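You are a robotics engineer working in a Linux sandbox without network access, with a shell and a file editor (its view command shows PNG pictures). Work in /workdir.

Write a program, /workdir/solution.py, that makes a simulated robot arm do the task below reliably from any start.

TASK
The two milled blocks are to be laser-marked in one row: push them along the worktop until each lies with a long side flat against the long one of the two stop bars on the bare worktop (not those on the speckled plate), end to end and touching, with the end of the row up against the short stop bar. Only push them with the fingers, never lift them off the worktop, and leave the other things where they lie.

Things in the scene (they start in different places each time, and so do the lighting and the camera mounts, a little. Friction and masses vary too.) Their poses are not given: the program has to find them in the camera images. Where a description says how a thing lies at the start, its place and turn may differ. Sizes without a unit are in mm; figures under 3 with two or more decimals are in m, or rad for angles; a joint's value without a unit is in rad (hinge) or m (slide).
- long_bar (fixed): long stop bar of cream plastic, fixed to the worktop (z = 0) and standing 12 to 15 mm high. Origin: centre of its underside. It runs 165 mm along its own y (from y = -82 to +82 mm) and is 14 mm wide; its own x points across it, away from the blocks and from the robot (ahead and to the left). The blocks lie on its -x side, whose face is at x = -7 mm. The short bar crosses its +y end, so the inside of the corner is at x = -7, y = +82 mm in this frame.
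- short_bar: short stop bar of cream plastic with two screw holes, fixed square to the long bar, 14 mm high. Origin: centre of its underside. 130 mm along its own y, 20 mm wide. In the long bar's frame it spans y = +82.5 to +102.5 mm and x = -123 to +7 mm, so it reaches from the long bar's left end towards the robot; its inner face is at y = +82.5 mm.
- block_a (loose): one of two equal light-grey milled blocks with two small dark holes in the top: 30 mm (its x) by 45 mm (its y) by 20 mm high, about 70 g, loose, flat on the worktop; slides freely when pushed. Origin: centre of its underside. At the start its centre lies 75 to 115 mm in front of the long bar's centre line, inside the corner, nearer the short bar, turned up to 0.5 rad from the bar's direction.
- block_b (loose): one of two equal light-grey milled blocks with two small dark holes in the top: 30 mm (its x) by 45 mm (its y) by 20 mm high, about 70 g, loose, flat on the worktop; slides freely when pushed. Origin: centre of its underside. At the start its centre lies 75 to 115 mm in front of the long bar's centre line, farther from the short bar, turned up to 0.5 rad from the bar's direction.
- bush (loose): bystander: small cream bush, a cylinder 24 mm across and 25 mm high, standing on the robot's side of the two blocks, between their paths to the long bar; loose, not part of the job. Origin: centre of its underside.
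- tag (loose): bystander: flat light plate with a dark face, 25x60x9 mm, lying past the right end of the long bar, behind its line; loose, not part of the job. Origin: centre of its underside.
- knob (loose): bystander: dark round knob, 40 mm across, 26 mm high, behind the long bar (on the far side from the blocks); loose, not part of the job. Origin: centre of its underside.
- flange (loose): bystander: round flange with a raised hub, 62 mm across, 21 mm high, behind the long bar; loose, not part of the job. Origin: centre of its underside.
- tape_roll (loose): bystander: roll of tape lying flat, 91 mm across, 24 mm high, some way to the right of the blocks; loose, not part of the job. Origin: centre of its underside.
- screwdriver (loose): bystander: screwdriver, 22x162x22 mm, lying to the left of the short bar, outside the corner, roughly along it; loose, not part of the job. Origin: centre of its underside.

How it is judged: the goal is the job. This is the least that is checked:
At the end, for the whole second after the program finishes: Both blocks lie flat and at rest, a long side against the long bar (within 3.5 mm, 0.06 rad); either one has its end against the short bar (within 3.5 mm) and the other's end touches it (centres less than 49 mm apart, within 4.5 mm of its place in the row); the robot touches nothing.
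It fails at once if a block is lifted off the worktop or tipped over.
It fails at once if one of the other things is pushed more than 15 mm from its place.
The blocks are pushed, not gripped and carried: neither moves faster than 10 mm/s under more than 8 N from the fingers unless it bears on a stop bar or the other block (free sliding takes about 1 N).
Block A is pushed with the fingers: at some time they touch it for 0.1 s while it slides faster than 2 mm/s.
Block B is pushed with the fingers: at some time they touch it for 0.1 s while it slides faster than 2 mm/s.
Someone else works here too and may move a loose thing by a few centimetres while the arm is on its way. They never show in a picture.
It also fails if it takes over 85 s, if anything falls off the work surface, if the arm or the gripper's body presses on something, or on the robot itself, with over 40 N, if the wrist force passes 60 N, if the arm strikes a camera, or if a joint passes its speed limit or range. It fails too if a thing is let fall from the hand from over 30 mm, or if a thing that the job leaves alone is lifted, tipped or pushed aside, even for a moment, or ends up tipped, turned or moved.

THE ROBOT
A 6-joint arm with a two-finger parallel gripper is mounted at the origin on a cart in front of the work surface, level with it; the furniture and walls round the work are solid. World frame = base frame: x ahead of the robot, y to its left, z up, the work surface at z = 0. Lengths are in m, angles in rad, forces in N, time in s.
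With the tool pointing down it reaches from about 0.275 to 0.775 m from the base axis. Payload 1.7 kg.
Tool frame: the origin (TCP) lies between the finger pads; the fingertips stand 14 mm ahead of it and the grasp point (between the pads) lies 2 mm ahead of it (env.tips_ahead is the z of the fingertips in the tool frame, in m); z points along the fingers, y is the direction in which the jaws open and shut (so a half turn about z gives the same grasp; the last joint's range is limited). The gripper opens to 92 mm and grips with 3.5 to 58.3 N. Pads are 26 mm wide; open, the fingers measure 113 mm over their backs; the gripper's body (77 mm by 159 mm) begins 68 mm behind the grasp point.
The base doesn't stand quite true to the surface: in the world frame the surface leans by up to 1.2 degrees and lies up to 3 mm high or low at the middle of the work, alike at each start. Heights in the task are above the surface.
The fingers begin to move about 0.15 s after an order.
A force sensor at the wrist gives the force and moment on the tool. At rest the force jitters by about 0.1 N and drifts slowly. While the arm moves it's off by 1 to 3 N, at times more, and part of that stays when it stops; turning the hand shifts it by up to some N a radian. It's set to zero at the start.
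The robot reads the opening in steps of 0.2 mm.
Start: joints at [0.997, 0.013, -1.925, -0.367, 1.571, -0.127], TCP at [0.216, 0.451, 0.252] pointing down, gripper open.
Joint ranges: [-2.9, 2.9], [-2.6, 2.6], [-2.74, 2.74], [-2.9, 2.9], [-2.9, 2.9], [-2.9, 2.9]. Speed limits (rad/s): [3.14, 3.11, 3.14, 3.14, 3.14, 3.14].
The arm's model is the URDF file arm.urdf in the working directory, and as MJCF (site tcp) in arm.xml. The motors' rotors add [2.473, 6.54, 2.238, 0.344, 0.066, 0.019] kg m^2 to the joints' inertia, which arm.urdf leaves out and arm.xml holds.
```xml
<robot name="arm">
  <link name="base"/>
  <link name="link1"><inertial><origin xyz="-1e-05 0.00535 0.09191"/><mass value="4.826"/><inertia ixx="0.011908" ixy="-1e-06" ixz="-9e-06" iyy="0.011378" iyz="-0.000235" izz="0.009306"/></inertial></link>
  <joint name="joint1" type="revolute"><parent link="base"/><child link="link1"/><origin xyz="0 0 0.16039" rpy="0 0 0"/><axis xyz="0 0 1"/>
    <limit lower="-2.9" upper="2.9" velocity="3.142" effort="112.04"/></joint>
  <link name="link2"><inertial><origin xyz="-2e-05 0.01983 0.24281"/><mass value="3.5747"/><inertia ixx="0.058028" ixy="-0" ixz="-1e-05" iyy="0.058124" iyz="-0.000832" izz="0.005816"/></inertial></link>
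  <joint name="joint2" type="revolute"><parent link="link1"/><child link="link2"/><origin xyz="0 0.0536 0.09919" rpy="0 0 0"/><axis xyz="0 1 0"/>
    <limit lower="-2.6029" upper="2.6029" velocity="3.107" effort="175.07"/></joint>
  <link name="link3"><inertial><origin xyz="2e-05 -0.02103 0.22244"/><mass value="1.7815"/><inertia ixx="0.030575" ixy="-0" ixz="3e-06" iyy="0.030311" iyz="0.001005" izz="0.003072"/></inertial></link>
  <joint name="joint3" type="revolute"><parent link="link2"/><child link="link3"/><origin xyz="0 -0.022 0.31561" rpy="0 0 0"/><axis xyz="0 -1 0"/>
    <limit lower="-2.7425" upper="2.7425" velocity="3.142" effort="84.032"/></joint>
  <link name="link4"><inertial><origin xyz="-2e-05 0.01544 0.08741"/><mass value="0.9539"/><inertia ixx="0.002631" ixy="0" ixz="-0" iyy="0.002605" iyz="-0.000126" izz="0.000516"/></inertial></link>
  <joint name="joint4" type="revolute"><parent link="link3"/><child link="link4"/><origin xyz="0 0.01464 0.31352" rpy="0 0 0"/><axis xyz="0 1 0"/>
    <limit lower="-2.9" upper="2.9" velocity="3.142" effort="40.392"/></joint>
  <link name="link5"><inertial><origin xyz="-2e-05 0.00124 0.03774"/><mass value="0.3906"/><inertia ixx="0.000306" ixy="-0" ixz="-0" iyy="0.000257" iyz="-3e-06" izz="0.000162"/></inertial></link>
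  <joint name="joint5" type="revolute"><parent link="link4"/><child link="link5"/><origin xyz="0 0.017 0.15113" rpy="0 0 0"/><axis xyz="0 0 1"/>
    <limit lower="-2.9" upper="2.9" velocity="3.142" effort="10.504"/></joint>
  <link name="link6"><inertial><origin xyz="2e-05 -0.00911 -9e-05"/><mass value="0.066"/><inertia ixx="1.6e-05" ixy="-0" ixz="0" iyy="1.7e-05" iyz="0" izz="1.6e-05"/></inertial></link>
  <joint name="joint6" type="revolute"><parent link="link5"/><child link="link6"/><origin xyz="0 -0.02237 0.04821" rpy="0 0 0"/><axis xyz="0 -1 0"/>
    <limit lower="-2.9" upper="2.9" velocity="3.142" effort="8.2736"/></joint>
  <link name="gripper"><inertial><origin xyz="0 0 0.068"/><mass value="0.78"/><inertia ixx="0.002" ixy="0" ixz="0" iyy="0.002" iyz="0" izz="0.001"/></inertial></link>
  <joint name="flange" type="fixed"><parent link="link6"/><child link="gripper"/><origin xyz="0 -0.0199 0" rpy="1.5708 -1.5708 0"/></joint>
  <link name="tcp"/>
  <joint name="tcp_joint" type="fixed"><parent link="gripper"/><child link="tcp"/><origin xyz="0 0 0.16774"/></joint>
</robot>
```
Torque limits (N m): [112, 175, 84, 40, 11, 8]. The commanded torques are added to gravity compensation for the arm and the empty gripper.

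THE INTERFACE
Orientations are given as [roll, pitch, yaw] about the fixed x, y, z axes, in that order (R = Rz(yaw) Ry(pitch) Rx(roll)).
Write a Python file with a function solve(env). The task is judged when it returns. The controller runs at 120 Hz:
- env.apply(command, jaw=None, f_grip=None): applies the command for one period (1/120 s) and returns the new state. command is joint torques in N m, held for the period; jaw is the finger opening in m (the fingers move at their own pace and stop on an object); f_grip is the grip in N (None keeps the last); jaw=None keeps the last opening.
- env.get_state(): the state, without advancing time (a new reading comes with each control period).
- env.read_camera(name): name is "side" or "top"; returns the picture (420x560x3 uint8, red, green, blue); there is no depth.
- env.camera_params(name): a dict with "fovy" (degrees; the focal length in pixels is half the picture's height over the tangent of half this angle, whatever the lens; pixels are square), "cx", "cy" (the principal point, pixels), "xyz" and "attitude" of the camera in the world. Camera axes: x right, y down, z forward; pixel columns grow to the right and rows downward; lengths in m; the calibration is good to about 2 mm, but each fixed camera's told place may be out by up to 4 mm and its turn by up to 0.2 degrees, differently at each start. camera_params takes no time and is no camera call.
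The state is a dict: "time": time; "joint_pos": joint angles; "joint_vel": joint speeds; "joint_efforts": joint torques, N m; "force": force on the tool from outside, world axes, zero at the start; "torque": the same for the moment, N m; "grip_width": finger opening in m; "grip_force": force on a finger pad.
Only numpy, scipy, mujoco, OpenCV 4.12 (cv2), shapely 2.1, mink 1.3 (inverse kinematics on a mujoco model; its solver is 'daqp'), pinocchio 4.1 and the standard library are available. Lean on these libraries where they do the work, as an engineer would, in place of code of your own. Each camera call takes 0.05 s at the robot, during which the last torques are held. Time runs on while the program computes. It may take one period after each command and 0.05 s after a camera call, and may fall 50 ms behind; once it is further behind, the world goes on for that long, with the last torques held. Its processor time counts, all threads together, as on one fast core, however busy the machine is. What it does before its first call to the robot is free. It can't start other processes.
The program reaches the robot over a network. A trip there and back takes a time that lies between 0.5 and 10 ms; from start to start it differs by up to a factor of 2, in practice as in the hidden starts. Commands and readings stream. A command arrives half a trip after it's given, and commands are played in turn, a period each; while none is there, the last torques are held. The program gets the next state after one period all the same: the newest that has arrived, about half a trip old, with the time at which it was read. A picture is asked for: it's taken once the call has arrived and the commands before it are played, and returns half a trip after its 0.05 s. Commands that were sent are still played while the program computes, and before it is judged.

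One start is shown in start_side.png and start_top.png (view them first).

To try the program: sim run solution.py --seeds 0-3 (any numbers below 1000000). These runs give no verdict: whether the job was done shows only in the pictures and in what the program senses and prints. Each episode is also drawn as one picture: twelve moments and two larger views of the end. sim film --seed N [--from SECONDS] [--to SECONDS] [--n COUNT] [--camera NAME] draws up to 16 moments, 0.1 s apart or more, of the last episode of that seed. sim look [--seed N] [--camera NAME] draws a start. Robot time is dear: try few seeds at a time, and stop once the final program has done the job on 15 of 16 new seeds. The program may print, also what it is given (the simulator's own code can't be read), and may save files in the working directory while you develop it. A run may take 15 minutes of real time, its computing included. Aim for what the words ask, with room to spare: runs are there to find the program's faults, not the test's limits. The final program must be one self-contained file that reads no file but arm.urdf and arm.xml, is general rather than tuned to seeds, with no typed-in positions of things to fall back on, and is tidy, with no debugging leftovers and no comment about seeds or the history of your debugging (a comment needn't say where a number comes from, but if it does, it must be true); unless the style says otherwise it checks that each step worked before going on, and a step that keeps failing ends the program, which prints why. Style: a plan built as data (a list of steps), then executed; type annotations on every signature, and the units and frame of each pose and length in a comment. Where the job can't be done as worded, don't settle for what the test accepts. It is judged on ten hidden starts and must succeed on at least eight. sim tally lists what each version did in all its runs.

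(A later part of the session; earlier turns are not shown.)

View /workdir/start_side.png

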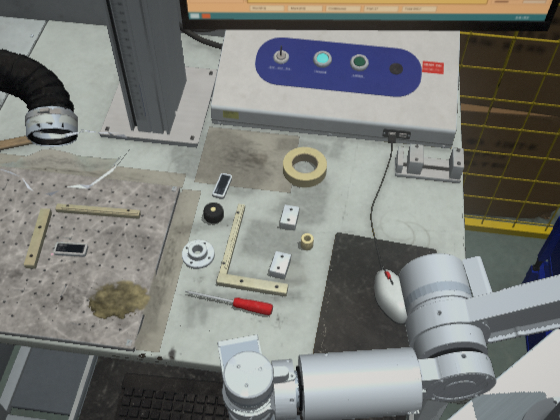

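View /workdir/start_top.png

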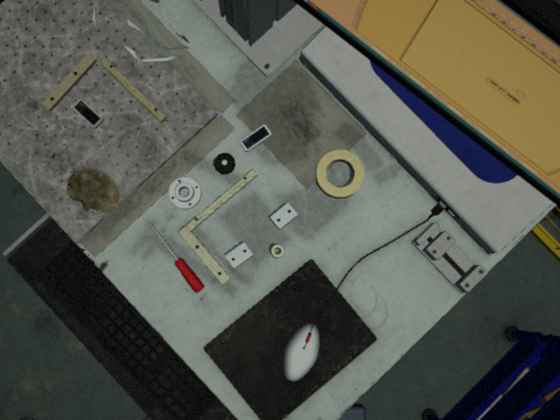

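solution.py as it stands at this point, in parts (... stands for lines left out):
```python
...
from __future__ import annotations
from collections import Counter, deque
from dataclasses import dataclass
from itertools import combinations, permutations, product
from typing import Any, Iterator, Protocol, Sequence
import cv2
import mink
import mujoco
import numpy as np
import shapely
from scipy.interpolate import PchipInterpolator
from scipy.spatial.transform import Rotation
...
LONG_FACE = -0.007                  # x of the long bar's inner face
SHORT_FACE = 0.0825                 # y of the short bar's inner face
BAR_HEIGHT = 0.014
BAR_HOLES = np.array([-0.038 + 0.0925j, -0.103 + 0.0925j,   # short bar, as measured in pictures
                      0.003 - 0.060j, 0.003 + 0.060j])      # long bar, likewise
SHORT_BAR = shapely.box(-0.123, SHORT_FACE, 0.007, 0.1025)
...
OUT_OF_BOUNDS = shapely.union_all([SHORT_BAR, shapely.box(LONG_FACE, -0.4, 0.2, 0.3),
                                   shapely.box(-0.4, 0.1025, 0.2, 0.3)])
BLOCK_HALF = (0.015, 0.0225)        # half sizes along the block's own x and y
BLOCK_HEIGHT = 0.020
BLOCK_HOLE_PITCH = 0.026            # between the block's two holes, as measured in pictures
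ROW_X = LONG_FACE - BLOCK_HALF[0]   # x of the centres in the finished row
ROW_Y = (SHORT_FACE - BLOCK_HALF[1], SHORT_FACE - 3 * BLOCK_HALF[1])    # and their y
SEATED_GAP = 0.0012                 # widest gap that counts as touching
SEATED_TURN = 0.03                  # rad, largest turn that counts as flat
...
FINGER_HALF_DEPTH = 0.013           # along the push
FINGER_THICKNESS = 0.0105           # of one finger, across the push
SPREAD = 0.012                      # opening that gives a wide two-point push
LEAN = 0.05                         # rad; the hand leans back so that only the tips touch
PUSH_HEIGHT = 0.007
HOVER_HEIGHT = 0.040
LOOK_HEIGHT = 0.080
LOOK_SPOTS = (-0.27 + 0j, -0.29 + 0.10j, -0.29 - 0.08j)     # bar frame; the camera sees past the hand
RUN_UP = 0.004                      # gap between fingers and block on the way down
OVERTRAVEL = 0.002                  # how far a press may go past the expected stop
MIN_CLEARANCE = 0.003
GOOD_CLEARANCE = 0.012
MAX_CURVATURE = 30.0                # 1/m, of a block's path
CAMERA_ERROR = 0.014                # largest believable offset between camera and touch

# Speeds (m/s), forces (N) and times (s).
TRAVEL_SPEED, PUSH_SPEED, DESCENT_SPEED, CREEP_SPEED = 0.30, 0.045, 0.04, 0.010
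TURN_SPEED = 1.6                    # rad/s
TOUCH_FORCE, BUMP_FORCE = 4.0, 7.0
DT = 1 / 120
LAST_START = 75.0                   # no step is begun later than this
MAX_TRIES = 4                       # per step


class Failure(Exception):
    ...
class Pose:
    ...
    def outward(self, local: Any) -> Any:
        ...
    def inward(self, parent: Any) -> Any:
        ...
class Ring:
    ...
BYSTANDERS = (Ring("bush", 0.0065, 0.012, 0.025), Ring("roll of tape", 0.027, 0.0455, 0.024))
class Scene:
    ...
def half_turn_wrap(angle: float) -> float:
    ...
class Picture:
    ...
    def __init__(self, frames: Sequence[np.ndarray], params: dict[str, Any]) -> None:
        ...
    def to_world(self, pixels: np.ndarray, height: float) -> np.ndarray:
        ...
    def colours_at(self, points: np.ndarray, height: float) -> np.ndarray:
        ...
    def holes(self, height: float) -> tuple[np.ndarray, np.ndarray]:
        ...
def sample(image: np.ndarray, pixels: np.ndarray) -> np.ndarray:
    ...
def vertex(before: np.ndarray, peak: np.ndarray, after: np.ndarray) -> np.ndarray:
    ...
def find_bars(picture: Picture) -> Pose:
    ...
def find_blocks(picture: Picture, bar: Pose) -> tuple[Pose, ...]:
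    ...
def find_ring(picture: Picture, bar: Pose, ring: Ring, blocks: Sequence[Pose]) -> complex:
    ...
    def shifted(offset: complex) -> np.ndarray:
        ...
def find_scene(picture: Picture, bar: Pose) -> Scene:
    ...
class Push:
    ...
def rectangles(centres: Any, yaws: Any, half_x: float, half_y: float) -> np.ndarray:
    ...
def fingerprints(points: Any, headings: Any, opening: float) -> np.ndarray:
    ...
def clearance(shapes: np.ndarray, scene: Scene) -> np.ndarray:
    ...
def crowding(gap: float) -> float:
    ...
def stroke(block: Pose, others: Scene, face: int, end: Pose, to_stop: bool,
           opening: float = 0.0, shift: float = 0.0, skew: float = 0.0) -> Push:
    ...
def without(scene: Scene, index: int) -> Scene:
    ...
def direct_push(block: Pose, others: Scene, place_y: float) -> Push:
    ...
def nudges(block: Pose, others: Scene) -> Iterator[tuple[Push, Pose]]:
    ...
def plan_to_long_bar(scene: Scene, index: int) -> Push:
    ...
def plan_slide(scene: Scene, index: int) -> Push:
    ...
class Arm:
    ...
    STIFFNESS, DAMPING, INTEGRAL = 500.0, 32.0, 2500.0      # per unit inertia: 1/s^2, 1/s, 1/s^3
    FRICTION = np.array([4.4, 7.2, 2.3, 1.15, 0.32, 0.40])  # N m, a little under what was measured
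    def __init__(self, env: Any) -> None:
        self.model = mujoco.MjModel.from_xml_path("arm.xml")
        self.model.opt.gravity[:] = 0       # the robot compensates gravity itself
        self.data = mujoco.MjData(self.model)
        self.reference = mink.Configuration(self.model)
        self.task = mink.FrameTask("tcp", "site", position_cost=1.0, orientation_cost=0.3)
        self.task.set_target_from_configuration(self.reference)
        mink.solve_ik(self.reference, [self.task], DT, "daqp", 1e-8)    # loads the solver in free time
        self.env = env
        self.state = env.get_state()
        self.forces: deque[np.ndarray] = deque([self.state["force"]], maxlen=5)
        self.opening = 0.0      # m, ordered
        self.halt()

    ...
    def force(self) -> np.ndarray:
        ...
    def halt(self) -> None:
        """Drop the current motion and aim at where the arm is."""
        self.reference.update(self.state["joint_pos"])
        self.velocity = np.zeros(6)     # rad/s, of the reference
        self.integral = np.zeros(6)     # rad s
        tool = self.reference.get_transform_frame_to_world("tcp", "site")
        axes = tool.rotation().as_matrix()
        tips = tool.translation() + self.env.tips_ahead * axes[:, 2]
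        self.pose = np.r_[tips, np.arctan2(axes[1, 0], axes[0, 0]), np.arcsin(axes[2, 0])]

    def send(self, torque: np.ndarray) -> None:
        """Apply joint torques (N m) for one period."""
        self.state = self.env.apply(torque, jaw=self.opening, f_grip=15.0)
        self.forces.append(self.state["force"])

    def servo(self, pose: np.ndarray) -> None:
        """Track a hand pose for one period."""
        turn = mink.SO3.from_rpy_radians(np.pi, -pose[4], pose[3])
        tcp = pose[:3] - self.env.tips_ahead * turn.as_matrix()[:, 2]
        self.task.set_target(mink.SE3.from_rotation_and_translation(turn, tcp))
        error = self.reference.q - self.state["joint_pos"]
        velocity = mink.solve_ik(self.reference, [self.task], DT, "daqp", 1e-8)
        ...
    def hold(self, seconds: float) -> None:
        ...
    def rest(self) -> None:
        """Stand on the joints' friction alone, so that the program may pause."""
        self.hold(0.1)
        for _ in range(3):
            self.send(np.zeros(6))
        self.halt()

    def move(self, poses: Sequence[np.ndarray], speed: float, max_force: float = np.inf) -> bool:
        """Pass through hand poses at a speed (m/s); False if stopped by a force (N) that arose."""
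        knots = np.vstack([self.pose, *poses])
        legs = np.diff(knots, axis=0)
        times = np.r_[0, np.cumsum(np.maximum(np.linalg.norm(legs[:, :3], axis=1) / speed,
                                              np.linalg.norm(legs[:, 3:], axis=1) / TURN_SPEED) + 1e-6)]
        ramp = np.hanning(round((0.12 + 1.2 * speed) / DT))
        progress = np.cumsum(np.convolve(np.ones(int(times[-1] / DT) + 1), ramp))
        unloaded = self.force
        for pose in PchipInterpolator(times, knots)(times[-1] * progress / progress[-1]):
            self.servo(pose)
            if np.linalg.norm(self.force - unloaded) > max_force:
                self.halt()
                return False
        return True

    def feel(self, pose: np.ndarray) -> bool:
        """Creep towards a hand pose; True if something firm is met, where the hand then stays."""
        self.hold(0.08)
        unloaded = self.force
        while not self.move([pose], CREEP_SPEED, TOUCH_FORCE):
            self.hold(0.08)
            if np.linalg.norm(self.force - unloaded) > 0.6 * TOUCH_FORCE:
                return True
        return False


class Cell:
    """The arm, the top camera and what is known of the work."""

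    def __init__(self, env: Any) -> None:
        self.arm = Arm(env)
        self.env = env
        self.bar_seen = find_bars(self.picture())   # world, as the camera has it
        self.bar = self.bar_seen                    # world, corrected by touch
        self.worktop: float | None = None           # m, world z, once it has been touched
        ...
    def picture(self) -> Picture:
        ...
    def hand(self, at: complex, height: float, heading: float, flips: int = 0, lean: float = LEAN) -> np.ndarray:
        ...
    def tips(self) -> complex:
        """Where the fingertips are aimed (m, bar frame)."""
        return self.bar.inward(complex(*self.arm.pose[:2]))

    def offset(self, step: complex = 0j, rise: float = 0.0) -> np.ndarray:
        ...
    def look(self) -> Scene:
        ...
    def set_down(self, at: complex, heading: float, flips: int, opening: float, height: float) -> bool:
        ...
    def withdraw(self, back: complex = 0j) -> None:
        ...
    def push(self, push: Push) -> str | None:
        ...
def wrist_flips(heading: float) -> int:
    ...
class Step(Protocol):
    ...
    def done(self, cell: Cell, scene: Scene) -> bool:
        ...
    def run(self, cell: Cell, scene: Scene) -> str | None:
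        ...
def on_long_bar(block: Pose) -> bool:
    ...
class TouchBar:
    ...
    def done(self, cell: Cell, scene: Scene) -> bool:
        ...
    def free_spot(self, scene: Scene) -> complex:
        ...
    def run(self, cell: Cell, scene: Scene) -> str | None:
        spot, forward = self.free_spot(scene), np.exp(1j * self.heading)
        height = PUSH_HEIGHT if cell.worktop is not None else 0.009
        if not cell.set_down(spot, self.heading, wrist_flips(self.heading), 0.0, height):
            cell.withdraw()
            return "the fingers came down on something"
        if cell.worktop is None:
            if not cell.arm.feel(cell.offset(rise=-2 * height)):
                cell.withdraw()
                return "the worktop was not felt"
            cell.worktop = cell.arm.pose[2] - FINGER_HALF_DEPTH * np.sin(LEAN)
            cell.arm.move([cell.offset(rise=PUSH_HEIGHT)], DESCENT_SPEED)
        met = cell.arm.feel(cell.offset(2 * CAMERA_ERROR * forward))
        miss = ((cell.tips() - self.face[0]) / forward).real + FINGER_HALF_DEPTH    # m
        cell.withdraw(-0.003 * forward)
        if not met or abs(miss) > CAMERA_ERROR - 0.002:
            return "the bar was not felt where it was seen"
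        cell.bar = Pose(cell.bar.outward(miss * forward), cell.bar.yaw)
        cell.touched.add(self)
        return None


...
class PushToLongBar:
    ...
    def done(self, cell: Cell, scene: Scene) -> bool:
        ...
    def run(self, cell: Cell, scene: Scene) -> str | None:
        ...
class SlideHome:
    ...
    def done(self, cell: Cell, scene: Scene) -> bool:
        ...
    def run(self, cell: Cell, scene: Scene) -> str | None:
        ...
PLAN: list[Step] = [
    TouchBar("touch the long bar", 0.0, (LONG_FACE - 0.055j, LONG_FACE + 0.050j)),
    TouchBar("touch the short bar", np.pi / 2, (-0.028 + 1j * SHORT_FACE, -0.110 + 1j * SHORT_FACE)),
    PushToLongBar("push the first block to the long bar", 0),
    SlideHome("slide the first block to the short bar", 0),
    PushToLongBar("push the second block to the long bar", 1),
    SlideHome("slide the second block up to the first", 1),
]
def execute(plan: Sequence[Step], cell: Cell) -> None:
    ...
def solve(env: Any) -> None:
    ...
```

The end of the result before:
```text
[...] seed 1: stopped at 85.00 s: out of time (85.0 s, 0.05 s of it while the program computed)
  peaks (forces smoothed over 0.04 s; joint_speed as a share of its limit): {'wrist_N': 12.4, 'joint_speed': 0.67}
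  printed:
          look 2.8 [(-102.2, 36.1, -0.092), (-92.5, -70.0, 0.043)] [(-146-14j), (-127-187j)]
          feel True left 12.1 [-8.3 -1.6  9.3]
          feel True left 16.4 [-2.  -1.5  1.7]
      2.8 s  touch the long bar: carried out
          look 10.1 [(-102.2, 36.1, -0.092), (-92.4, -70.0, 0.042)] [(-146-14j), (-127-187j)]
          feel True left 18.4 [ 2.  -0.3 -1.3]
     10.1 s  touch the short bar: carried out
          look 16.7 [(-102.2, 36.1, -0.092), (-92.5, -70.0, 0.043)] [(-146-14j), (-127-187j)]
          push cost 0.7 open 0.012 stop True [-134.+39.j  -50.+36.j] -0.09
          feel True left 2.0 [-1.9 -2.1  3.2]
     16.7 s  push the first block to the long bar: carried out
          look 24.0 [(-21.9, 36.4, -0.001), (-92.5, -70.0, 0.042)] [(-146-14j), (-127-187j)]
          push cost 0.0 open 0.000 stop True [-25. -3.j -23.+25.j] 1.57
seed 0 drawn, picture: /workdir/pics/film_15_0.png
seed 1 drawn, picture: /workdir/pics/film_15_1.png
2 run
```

```bash
cd /workdir; sed -i "s/^    _L.append(np.r_/    if s['time']>_TMAX: raise Failure('dev stop')\n&/; s/^import pickle as _pk/import pickle as _pk;_TMAX=84/" dev/wrap.txt
cat solution.py dev/wrap.txt | sed 's/_TMAX=84/_TMAX=17/' > dev/logged.py; sim run dev/logged.py --seeds 0
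cat > dev/pl.py <<'E'
import sys,pickle,glob,os,numpy as np,mujoco,cv2
fn=sys.argv[3] if len(sys.argv)>3 else max(glob.glob('data/r_*'),key=os.path.getmtime)
L,P,p=pickle.load(open(fn,'rb'));t0,t1=map(float,sys.argv[1:3]);L=L[(L[:,0]>t0)&(L[:,0]<t1)]
m=mujoco.MjModel.from_xml_path('arm.xml');d=mujoco.MjData(m)
def fk(q): d.qpos[:]=q;mujoco.mj_kinematics(m,d);return d.site_xpos[0]+.014*d.site_xmat[0].reshape(3,3)[:,2]
A=np.array([fk(q) for q in L[:,12:18]]);R=L[:,1:4]
rows=[('ref mm',(R-R[-1])*1e3),('err mm',(R-A)*1e3),('F',L[:,18:21]),('qerr mrad',(L[:,6:12]-L[:,12:18])*1e3),('tau',L[:,21:27])]
W=1800;H=250;im=np.full((H*len(rows),W,3),255,'u1');C=[(0,0,255),(0,160,0),(255,0,0),(0,180,220),(200,0,200),(0,0,0)]
X=((L[:,0]-t0)/(t1-t0)*W)
for k,(n,Y) in enumerate(rows):
    lo,hi=Y.min(),Y.max();f=lambda y:k*H+H-10-(y-lo)/(hi-lo)*(H-20)
    cv2.line(im,(0,int(f(0))),(W,int(f(0))),(190,)*3);cv2.line(im,(0,k*H),(W,k*H),(0,)*3)
    for j in range(Y.shape[1]): cv2.polylines(im,[np.c_[X,f(Y[:,j])].astype('i4')],0,C[j],1,cv2.LINE_AA)
    cv2.putText(im,'%s %.1f..%.1f'%(n,lo,hi),(5,k*H+18),0,.6,(0,0,0))
for t in np.arange(np.ceil(t0),t1): x=int((t-t0)/(t1-t0)*W);cv2.line(im,(x,0),(x,9999),(220,)*3);cv2.putText(im,'%d'%t,(x,H*len(rows)-3),0,.5,(0,0,0))
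cv2.imwrite('dev/a.png',im)
E
python dev/pl.py 3.3 17
```

View /workdir/dev/a.png

```text
seed 0: ran (18.32 s)
  peaks (forces smoothed over 0.04 s; joint_speed as a share of its limit): {'wrist_N': 15.79, 'joint_speed': 0.63}
  printed:
          look 2.4 [(-82.2, 43.7, 0.23), (-92.7, -61.0, -0.494)] [(-141-18j), (-111-194j)]
          feel True left 12.3 [-11.   -2.5  11.8]
          feel True left 16.6 [-8.1 -3.   7.2]
      2.4 s  touch the long bar: carried out
          look 9.7 [(-82.2, 43.7, 0.231), (-92.7, -61.0, -0.494)] [(-141-18j), (-112-193j)]
    Stopped: dev stop.
          worktop 2.61 bar (0.625+0.193j) offset (-2.1-1.2j)
seed 0 drawn, picture: /workdir/pics/film_16_0.png
1 run
```

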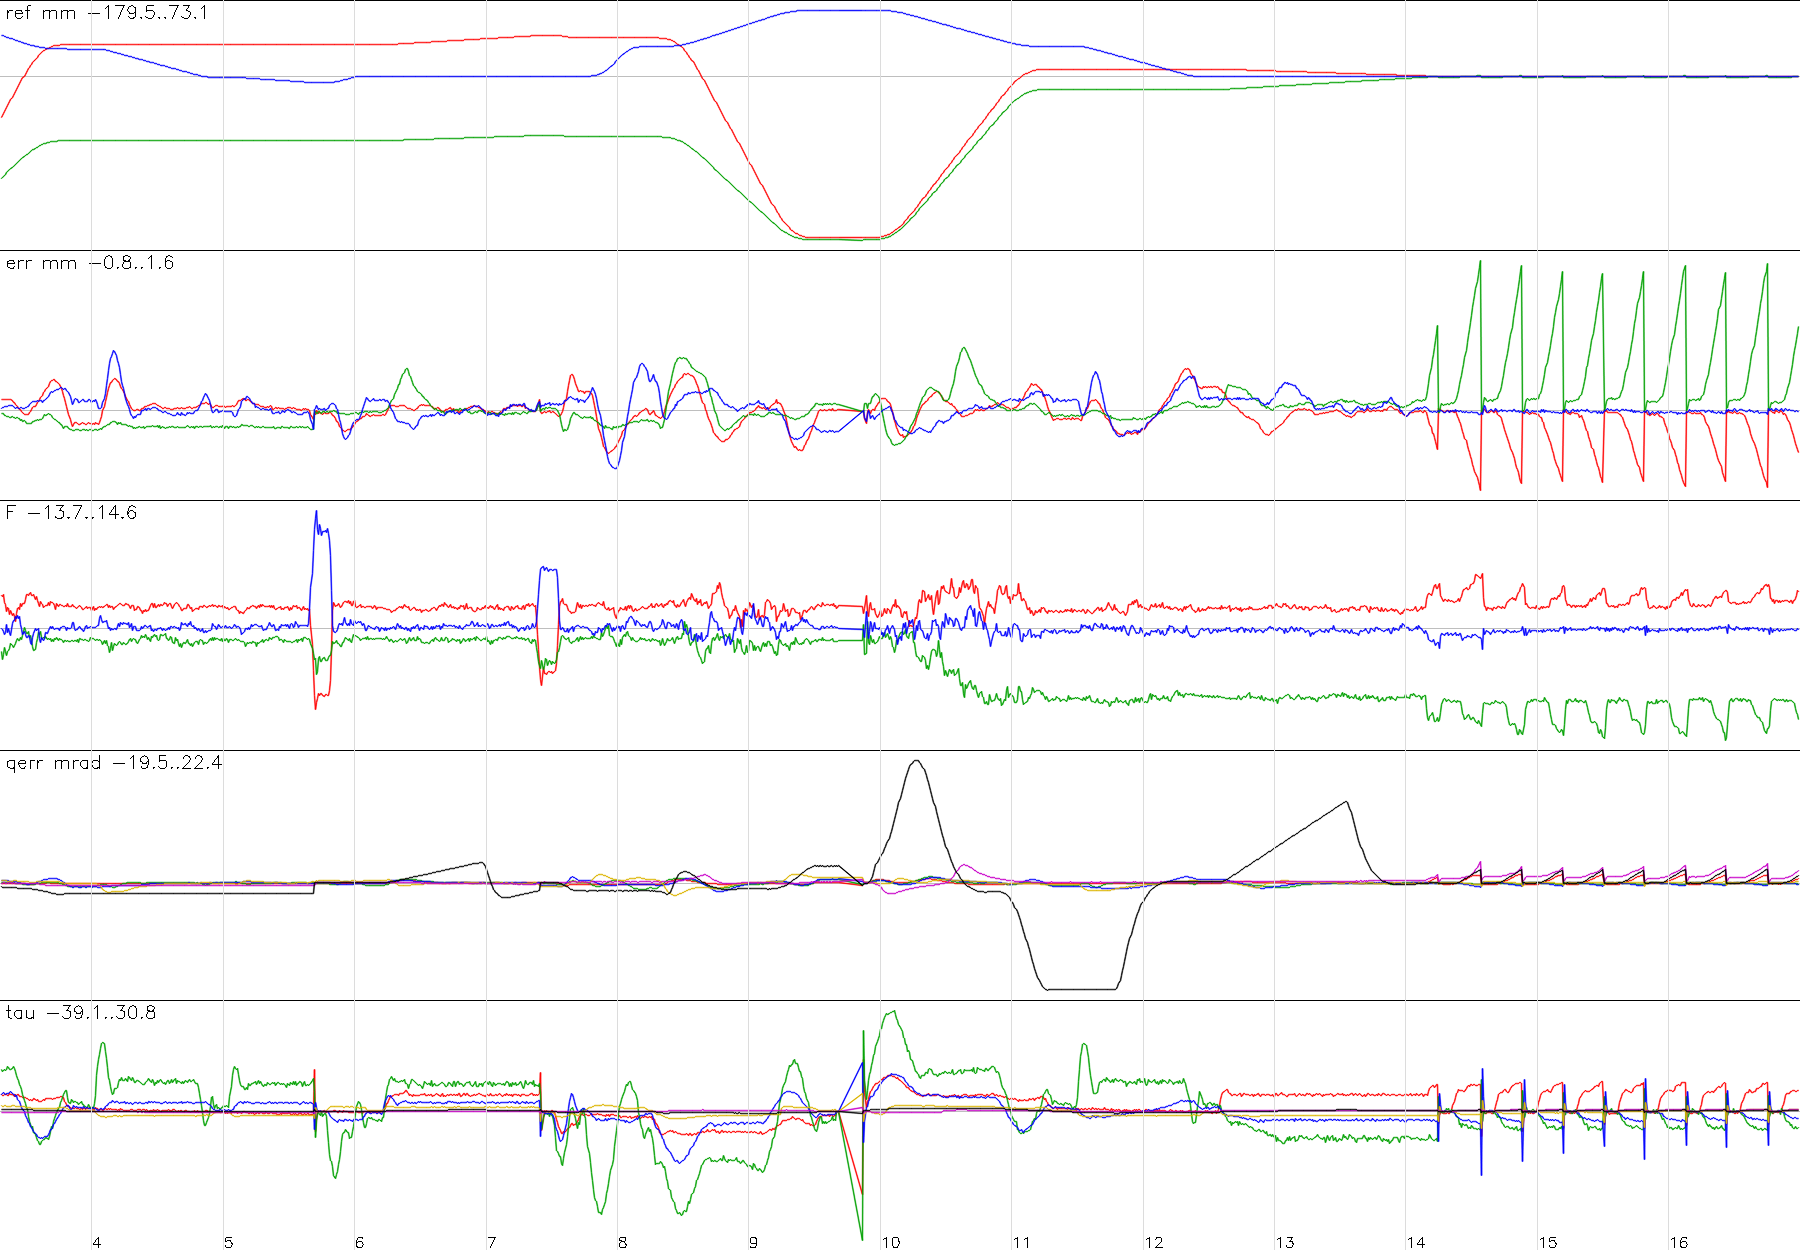

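```bash
cd /workdir; python - <<'E'
s=open('solution.py').read()
def rep(a,b):
    global s
    assert s.count(a)==1,a
    s=s.replace(a,b)
a=s.index("        self.halt()\n\n    @property");b=s.index("    def send(")
s=s[:a]+'''        self.reference.update(self.state["joint_pos"])
        self.velocity = np.zeros(6)     # rad/s, of the reference
        self.integral = np.zeros(6)     # rad s
        self.pose = self.measured()     # the hand pose aimed at

    @property
    def force(self) -> np.ndarray:
        """The smoothed force on the hand (N, world)."""
        return np.mean(self.forces, axis=0)

    def measured(self) -> np.ndarray:
        """The hand pose that the joint readings give."""
        self.data.qpos[:] = self.state["joint_pos"]
        mujoco.mj_kinematics(self.model, self.data)
        tool = self.data.site("tcp")
        axes = tool.xmat.reshape(3, 3)
        return np.r_[tool.xpos + self.env.tips_ahead * axes[:, 2],
                     np.arctan2(axes[1, 0], axes[0, 0]), np.arcsin(axes[2, 0])]

'''+s[b:]
rep("""            self.send(np.zeros(6))
        self.halt()""","""            self.send(np.zeros(6))
        self.integral[:] = 0""")
rep("""                self.halt()
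                return False""","""                return False""")
a=s.index("        self.hold(0.08)\n        unloaded");b=s.index("\n\nclass Cell")
s=s[:a]+'''        self.hold(0.1)
        return not self.move([pose], CREEP_SPEED, TOUCH_FORCE)
'''+s[b:]
rep("True if something firm is met, where the hand then stays.","True if it stopped on something firm.")
rep("0.04, 0.010","0.04, 0.008");rep("= 4.0, 7.0","= 3.0, 7.0")
rep('''Where the fingertips are aimed (m, bar frame)."""
        return self.bar.inward(complex(*self.arm.pose[:2]))''','''Where the fingertips are (m, bar frame)."""
        return self.bar.inward(complex(*self.arm.measured()[:2]))''')
rep("cell.worktop = cell.arm.pose[2]","cell.worktop = cell.arm.measured()[2]")
rep("maxlen=5","maxlen=4")
open('solution.py','w').write(s)
E
cat solution.py dev/wrap.txt > dev/logged.py; sim run dev/logged.py --seeds 0-1; python dev/pl.py 16 48
```

View /workdir/dev/a.png

```text
seed 0: ran (45.99 s)
  peaks (forces smoothed over 0.04 s; joint_speed as a share of its limit): {'wrist_N': 6.43, 'joint_speed': 0.63}
  printed:
          look 2.4 [(-82.2, 43.7, 0.23), (-92.7, -61.0, -0.494)] [(-141-18j), (-111-194j)]
          feel True left 12.2 [-1.8 -0.4  2.7]
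          feel True left 16.3 [-2.9 -1.   2.2]
      2.4 s  touch the long bar: carried out
          look 10.0 [(-82.2, 43.7, 0.229), (-92.7, -61.0, -0.495)] [(-141-18j), (-111-194j)]
          feel True left 12.4 [ 1.1 -2.8 -0.5]
     10.0 s  touch the short bar: carried out
          look 17.2 [(-82.2, 43.7, 0.226), (-92.7, -61.0, -0.495)] [(-141-18j), (-112-193j)]
          push cost 0.7 open 0.012 stop True [-113.+37.j  -50.+50.j] 0.23
          feel True left 2.3 [-2.4 -2.3  2.3]
     17.2 s  push the first block to the long bar: carried out
          look 23.8 [(-21.7, 50.1, -0.003), (-92.7, -61.0, -0.494)] [(-141-18j), (-111-194j)]
          push cost 0.0 open 0.000 stop True [-25.+11.j -23.+25.j] 1.57
          feel True left 1.5 [ 0.9 -2.8  0.7]
     23.8 s  slide the first block to the short bar: carried out
          look 30.1 [(-21.7, 60.2, 0.008), (-92.7, -61.0, -0.495)] [(-141-18j), (-111-194j)]
          push cost 2.5 open 0.012 stop True [-134.-56.j  -50.-56.j] 0.0
          feel True left 1.9 [-2.7 -1.2  1.7]
     30.1 s  push the second block to the long bar: carried out
          look 37.1 [(-21.7, 60.2, 0.009), (-21.6, -51.6, -0.0)] [(-141-18j), (-111-194j)]
          push cost 0.0 open 0.000 stop True [-25.-91.j -23.-20.j] 1.57
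          feel True left 1.7 [ 1.7 -2.2 -0.7]
     37.1 s  slide the second block up to the first: carried out
          look 44.5 [(-21.8, 60.1, 0.011), (-21.7, 14.9, 0.007)] [(-141-18j), (-111-194j)]
    Done: both blocks are seen in a row in the corner.
          worktop 2.66 bar (0.624+0.194j) offset (-2.8-0.1j)
seed 1: ran (46.63 s, 0.05 s of it while the program computed)
  peaks (forces smoothed over 0.04 s; joint_speed as a share of its limit): {'wrist_N': 6.92, 'joint_speed': 0.66}
  printed:
          look 2.8 [(-102.2, 36.1, -0.092), (-92.5, -70.0, 0.043)] [(-146-14j), (-127-187j)]
          feel True left 12.0 [-2.9 -0.3  3.7]
          feel True left 15.9 [-3.3 -1.2  2.1]
      2.8 s  touch the long bar: carried out
          look 10.5 [(-102.2, 36.1, -0.094), (-92.5, -70.0, 0.043)] [(-146-14j), (-127-187j)]
          feel True left 18.2 [ 2.2 -1.4 -1.6]
     10.5 s  touch the short bar: carried out
          look 17.0 [(-102.2, 36.1, -0.093), (-92.5, -70.0, 0.042)] [(-146-14j), (-127-187j)]
          push cost 0.7 open 0.012 stop True [-134.+39.j  -50.+36.j] -0.09
          feel True left 2.0 [-2.  -2.1  1.1]
     17.0 s  push the first block to the long bar: carried out
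          look 24.0 [(-21.9, 36.8, 0.001), (-92.5, -70.0, 0.043)] [(-146-14j), (-127-187j)]
          push cost 0.0 open 0.000 stop True [-25. -3.j -23.+25.j] 1.57
          feel True left 1.2 [ 2.8 -1.2 -0.7]
     24.0 s  slide the first block to the short bar: carried out
          look 30.6 [(-21.9, 60.1, 0.003), (-92.5, -70.0, 0.043)] [(-146-14j), (-127-187j)]
          push cost 0.7 open 0.012 stop True [-124.-71.j  -50.-64.j] 0.04
          feel True left 1.9 [-2.4 -1.5  1.9]
     30.6 s  push the second block to the long bar: carried out
          look 37.4 [(-22.0, 60.1, 0.004), (-21.5, -63.7, 0.001)] [(-146-14j), (-127-187j)]
          push cost 0.0 open 0.000 stop True [-25.-103.j -23. -20.j] 1.57
          feel True left 1.8 [ 1.8 -1.9 -1.1]
     37.4 s  slide the second block up to the first: carried out
          look 45.1 [(-21.9, 60.1, 0.003), (-21.7, 14.8, -0.002)] [(-146-14j), (-127-187j)]
    Done: both blocks are seen in a row in the corner.
          worktop 2.45 bar (0.649+0.198j) offset (2.4-4.4j)
seed 0 drawn, picture: /workdir/pics/film_18_0.png
seed 1 drawn, picture: /workdir/pics/film_18_1.png
2 run
```

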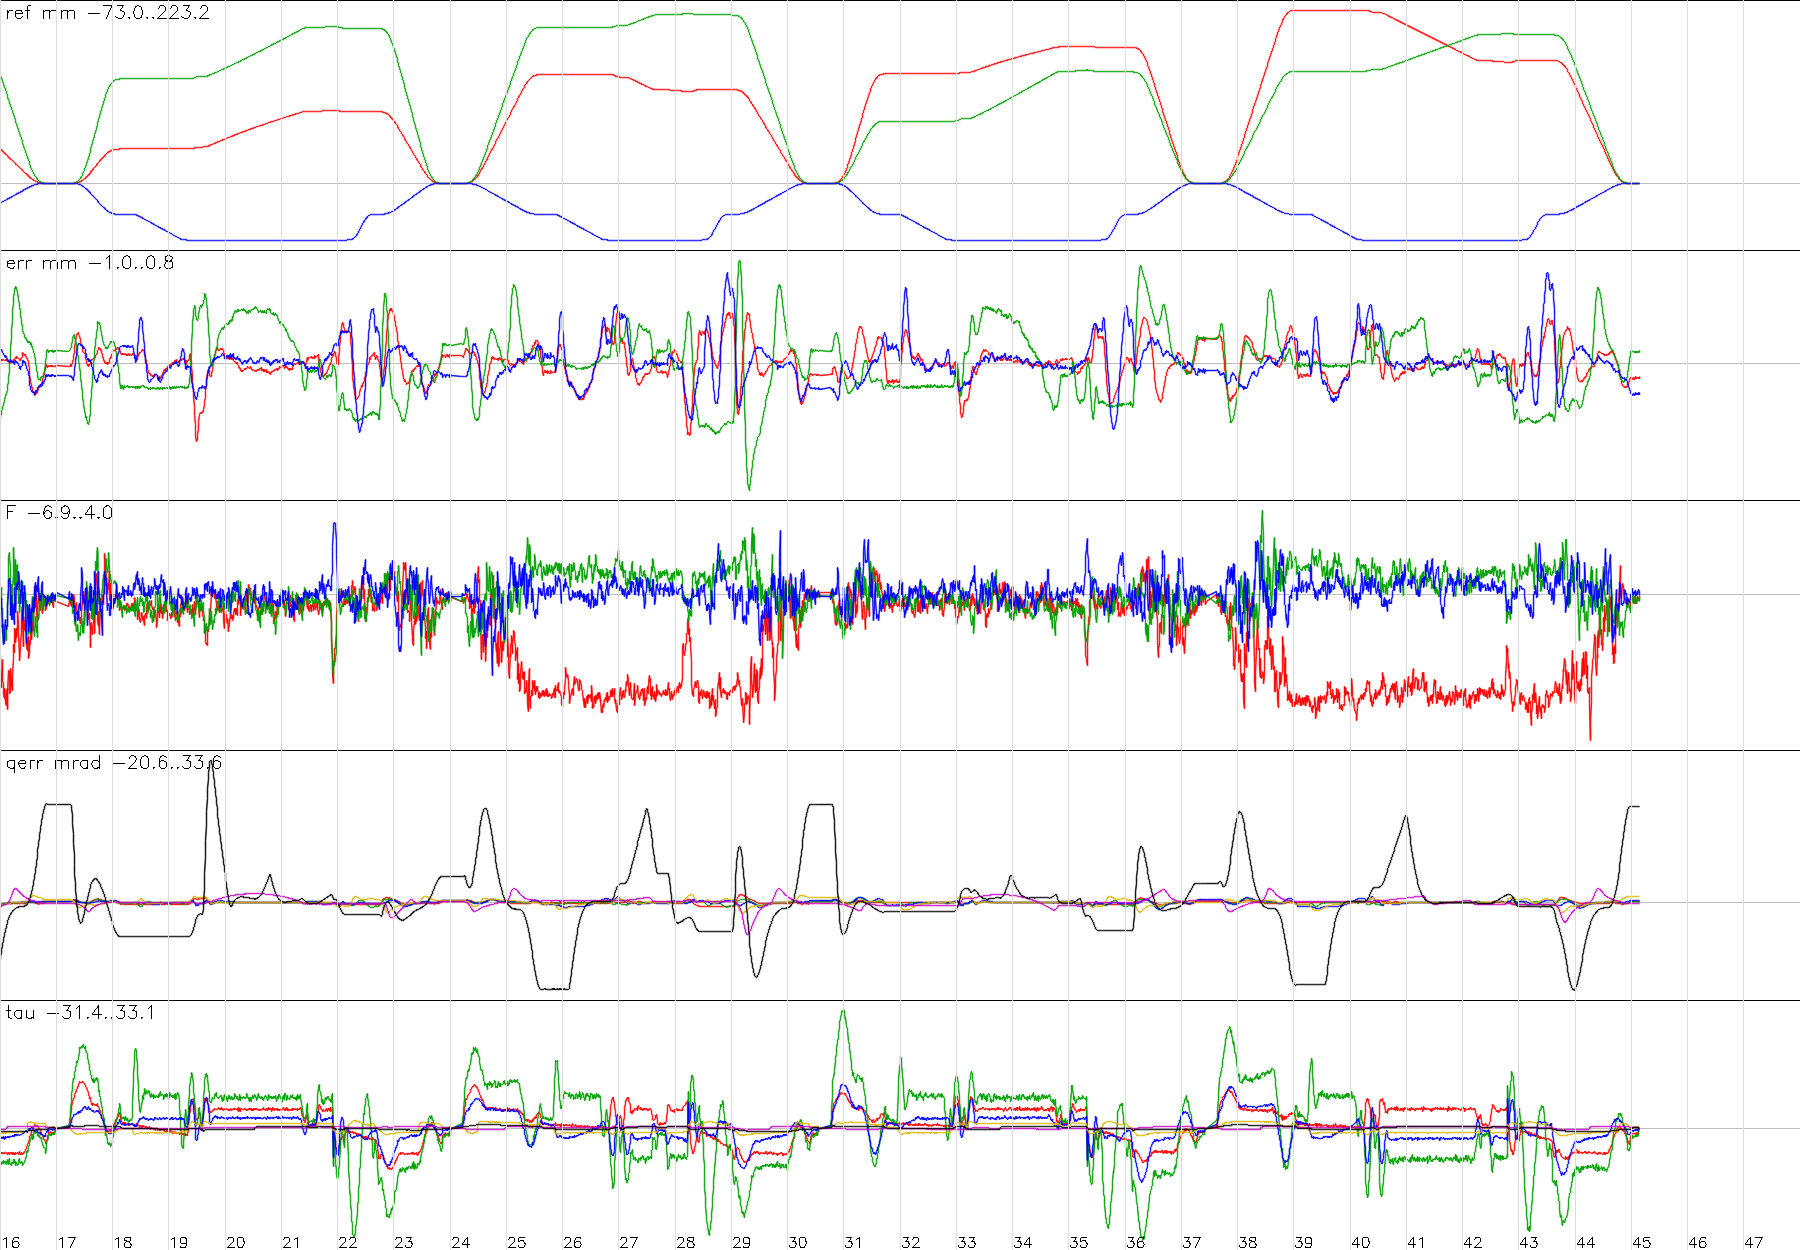

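View /workdir/pics/film_18_0.png

```bash
cd /workdir; cat > dev/bench.py <<'E'
import os;os.environ['OMP_NUM_THREADS']='1';os.environ['OPENBLAS_NUM_THREADS']='1'
import sys,time,numpy as np,mujoco,shapely; sys.path.insert(0,'.')
import solution as S
from multiprocessing import Pool
from collections import Counter
def start(r):
    while True:
        B=[S.Pose(complex(r.uniform(-.115,-.075),r.uniform(.032,.045)),r.uniform(-.5,.5)),S.Pose(complex(r.uniform(-.115,-.075),r.uniform(-.072,-.058)),r.uniform(-.5,.5))]
        u=complex(r.uniform(-.15,-.14),r.uniform(-.02,-.01));k=r.integers(3);dv=r.uniform(.02,.045)*np.exp(1j*r.uniform(0,6.28))
        if k<2: B[k]=S.Pose(B[k].at+dv,B[k].yaw+r.uniform(-.3,.3))
        else: u+=dv
        P=[S.rectangles(b.at,b.yaw,*S.BLOCK_HALF)[0] for b in B]+[shapely.Point(u.real,u.imag).buffer(.012),S.OUT_OF_BOUNDS,shapely.Point(-.118,-.195).buffer(.0455)]
        if all(P[i].distance(P[j])>.004 for i in range(4) for j in range(i+1,5)): return B,u
def run(seed):
    r=np.random.default_rng(seed);B,u=start(r);mu=r.uniform(.2,.8);mf=r.uniform(.4,1.2)
    x=f'''<mujoco><compiler angle="radian"/><option timestep=".002" cone="elliptic" integrator="implicitfast"/><default><geom friction="{mu}" solref=".005 1"/></default><worldbody><geom type="plane" size="1 1 1"/>
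    <geom type="box" size=".007 .0825 .006" pos="0 0 .006"/><geom type="box" size=".065 .01 .007" pos="-.058 .0925 .007"/>
    <body><joint type="slide" axis="1 0 0"/><joint type="slide" axis="0 1 0"/><joint axis="0 0 1" armature=".01"/>
    <geom name="l" type="box" size=".013 .00525 .02" pos="0 .01 .027" euler="0 -.05 0" mass=".5" friction="{mf}" priority="1"/><geom name="r" type="box" size=".013 .00525 .02" pos="0 -.01 .027" euler="0 -.05 0" mass=".5" friction="{mf}" priority="1"/></body>'''
    for b in B: x+=f'<body pos="{b.at.real} {b.at.imag} .01" euler="0 0 {b.yaw}"><freejoint/><geom type="box" size=".015 .0225 .01" mass=".07"/></body>'
    x+=f'<body pos="{u.real} {u.imag} .0125"><freejoint/><geom type="cylinder" size=".012 .0125" mass=".012"/></body></worldbody></mujoco>'
    m=mujoco.MjModel.from_xml_string(x);m.geom_pos[[3,4],0]=-.001;m.geom_rbound[[3,4]]=.05;m.opt.disableflags|=mujoco.mjtDisableBit.mjDSBL_MIDPHASE;d=mujoco.MjData(m);d.qpos[0]=-.5;mujoco.mj_forward(m,d)
    err=complex(*r.normal(0,.0005,2));st=dict(n=0,tilt=0,cpu=0,land=0,log=[])
    class C:
        def push(s,p):
            st['n']+=1;st['log'].append((round(float(p.cost),1),p.to_stop));m.geom_pos[3,1]=p.opening/2+.00525;m.geom_pos[4,1]=-m.geom_pos[3,1]
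            z=p.points+err;h=p.headings
            if p.to_stop: z=np.r_[z,z[-1]+.002*np.exp(1j*h[-1])];h=np.r_[h,h[-1]]
            z=np.r_[z,z[-1]-.004*np.exp(1j*h[-1])];h=np.r_[h,h[-1]]
            t=np.r_[0,np.cumsum(abs(np.diff(z))/.045+1e-6)];T=np.arange(0,t[-1],.002);Q=np.c_[np.interp(T,t,z.real),np.interp(T,t,z.imag),np.interp(T,t,h)]
            d.qpos[:3]=Q[0];d.qvel[:3]=0;mujoco.mj_forward(m,d)
            if any(set(c.geom)&{3,4} for c in d.contact): st['land']+=1;Q=Q[:0]
            for q in Q:
                e=q-d.qpos[:3];f=e*[6000,6000,20]-d.qvel[:3]*[100,100,.6];f[:2]*=min(1,10/(np.linalg.norm(f[:2])+1e-9));d.qfrc_applied[:3]=f;mujoco.mj_step(m,d)
                st['tilt']=max(st['tilt'],np.arccos(min(1,d.xmat[2,8],d.xmat[3,8])))
            d.qpos[0]=-.5;d.qvel[:3]=0;d.qfrc_applied[:]=0;mujoco.mj_step(m,d,50)
        def look(s):
            bl=[S.Pose(complex(*d.xpos[i,:2])+complex(*r.normal(0,.0002,2)),S.half_turn_wrap(np.arctan2(d.xmat[i,3],d.xmat[i,0])+r.normal(0,.007))) for i in(2,3)]
            return S.Scene(tuple(sorted(bl,key=lambda b:-b.at.imag)),((complex(*d.xpos[4,:2])+complex(*r.normal(0,.0005,2)),.012),(-.118-.195j,.0455)))
    c=C();res='many'
    try:
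        for _ in range(9):
            sc=c.look();step=next((s for s in S.PLAN[2:] if not s.done(c,sc)),None)
            if step is None: res='ok';break
            t=time.process_time();step.run(c,sc);st['cpu']=max(st['cpu'],time.process_time()-t)
    except S.Failure as f: res=str(f)[:40]
    return seed,res,st,abs(complex(*d.xpos[4,:2])-u),[(complex(np.round(b.at*1e3)),round(b.yaw,2)) for b in B],complex(np.round(u*1e3))
if __name__=='__main__':
    R=Pool(4).map(run,range(int(sys.argv[1])),4)
    print(Counter((r[1],r[2]['n']) for r in R),'tilt',max(r[2]['tilt'] for r in R),'cpu',max(r[2]['cpu'] for r in R),'bush moved',sum(r[3]>.001 for r in R))
    for r in R:
        if r[1]!='ok' or r[3]>.001 or r[2]['n']>6 or r[2]['land'] or r[2]['tilt']>.05: print(r[0],r[1],r[2]['log'],'land',r[2]['land'],'tilt %.2f bush %.1f'%(r[2]['tilt'],r[3]*1e3),r[4],r[5])
E
time python dev/bench.py 400
```

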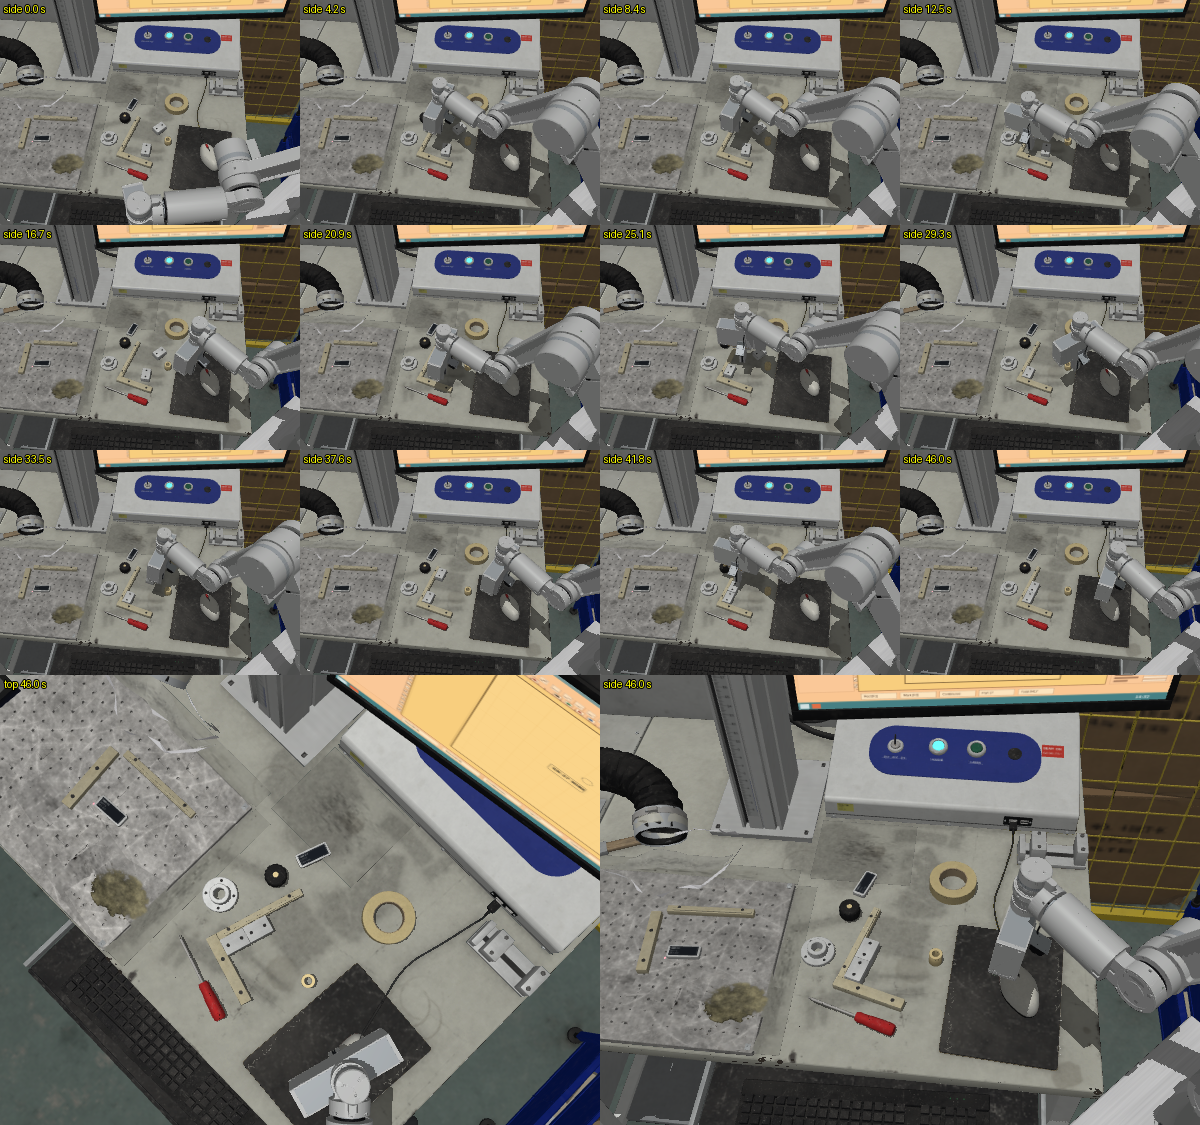

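```text
Counter({('ok', 4): 315, ('ok', 5): 77, ('there is no room to push the block witho', 0): 6, ('ok', 6): 1, ('there is no room to push the block witho', 2): 1}) tilt 0.008310247099599077 cpu 1.2858336259999987 bush moved 0
84 there is no room to push the block witho [] land 0 tilt 0.00 bush 0.0 [((-86+44j), 0.25), ((-80-69j), 0.24)] (-135+23j)
107 there is no room to push the block witho [] land 0 tilt 0.00 bush 0.0 [((-89+38j), 0.0), ((-86-65j), -0.42)] (-141+30j)
174 there is no room to push the block witho [] land 0 tilt 0.00 bush 0.0 [((-41+46j), 0.68), ((-99-70j), 0.04)] (-140-11j)
273 there is no room to push the block witho [(0.6, True), (0.0, True)] land 0 tilt 0.00 bush 0.0 [((-107+43j), 0.16), ((-42-74j), 0.51)] (-141-16j)
323 there is no room to push the block witho [] land 0 tilt 0.00 bush 0.0 [((-104+43j), 0.47), ((-85-70j), 0.21)] (-148+20j)
345 there is no room to push the block witho [] land 0 tilt 0.00 bush 0.0 [((-91-6j), 0.01), ((-108-61j), 0.48)] (-150-13j)
395 there is no room to push the block witho [] land 0 tilt 0.00 bush 0.0 [((-100+7j), 0.23), ((-96-60j), 0.21)] (-140-18j)

real	1m11.971s
user	4m23.383s
sys	0m0.595s
```

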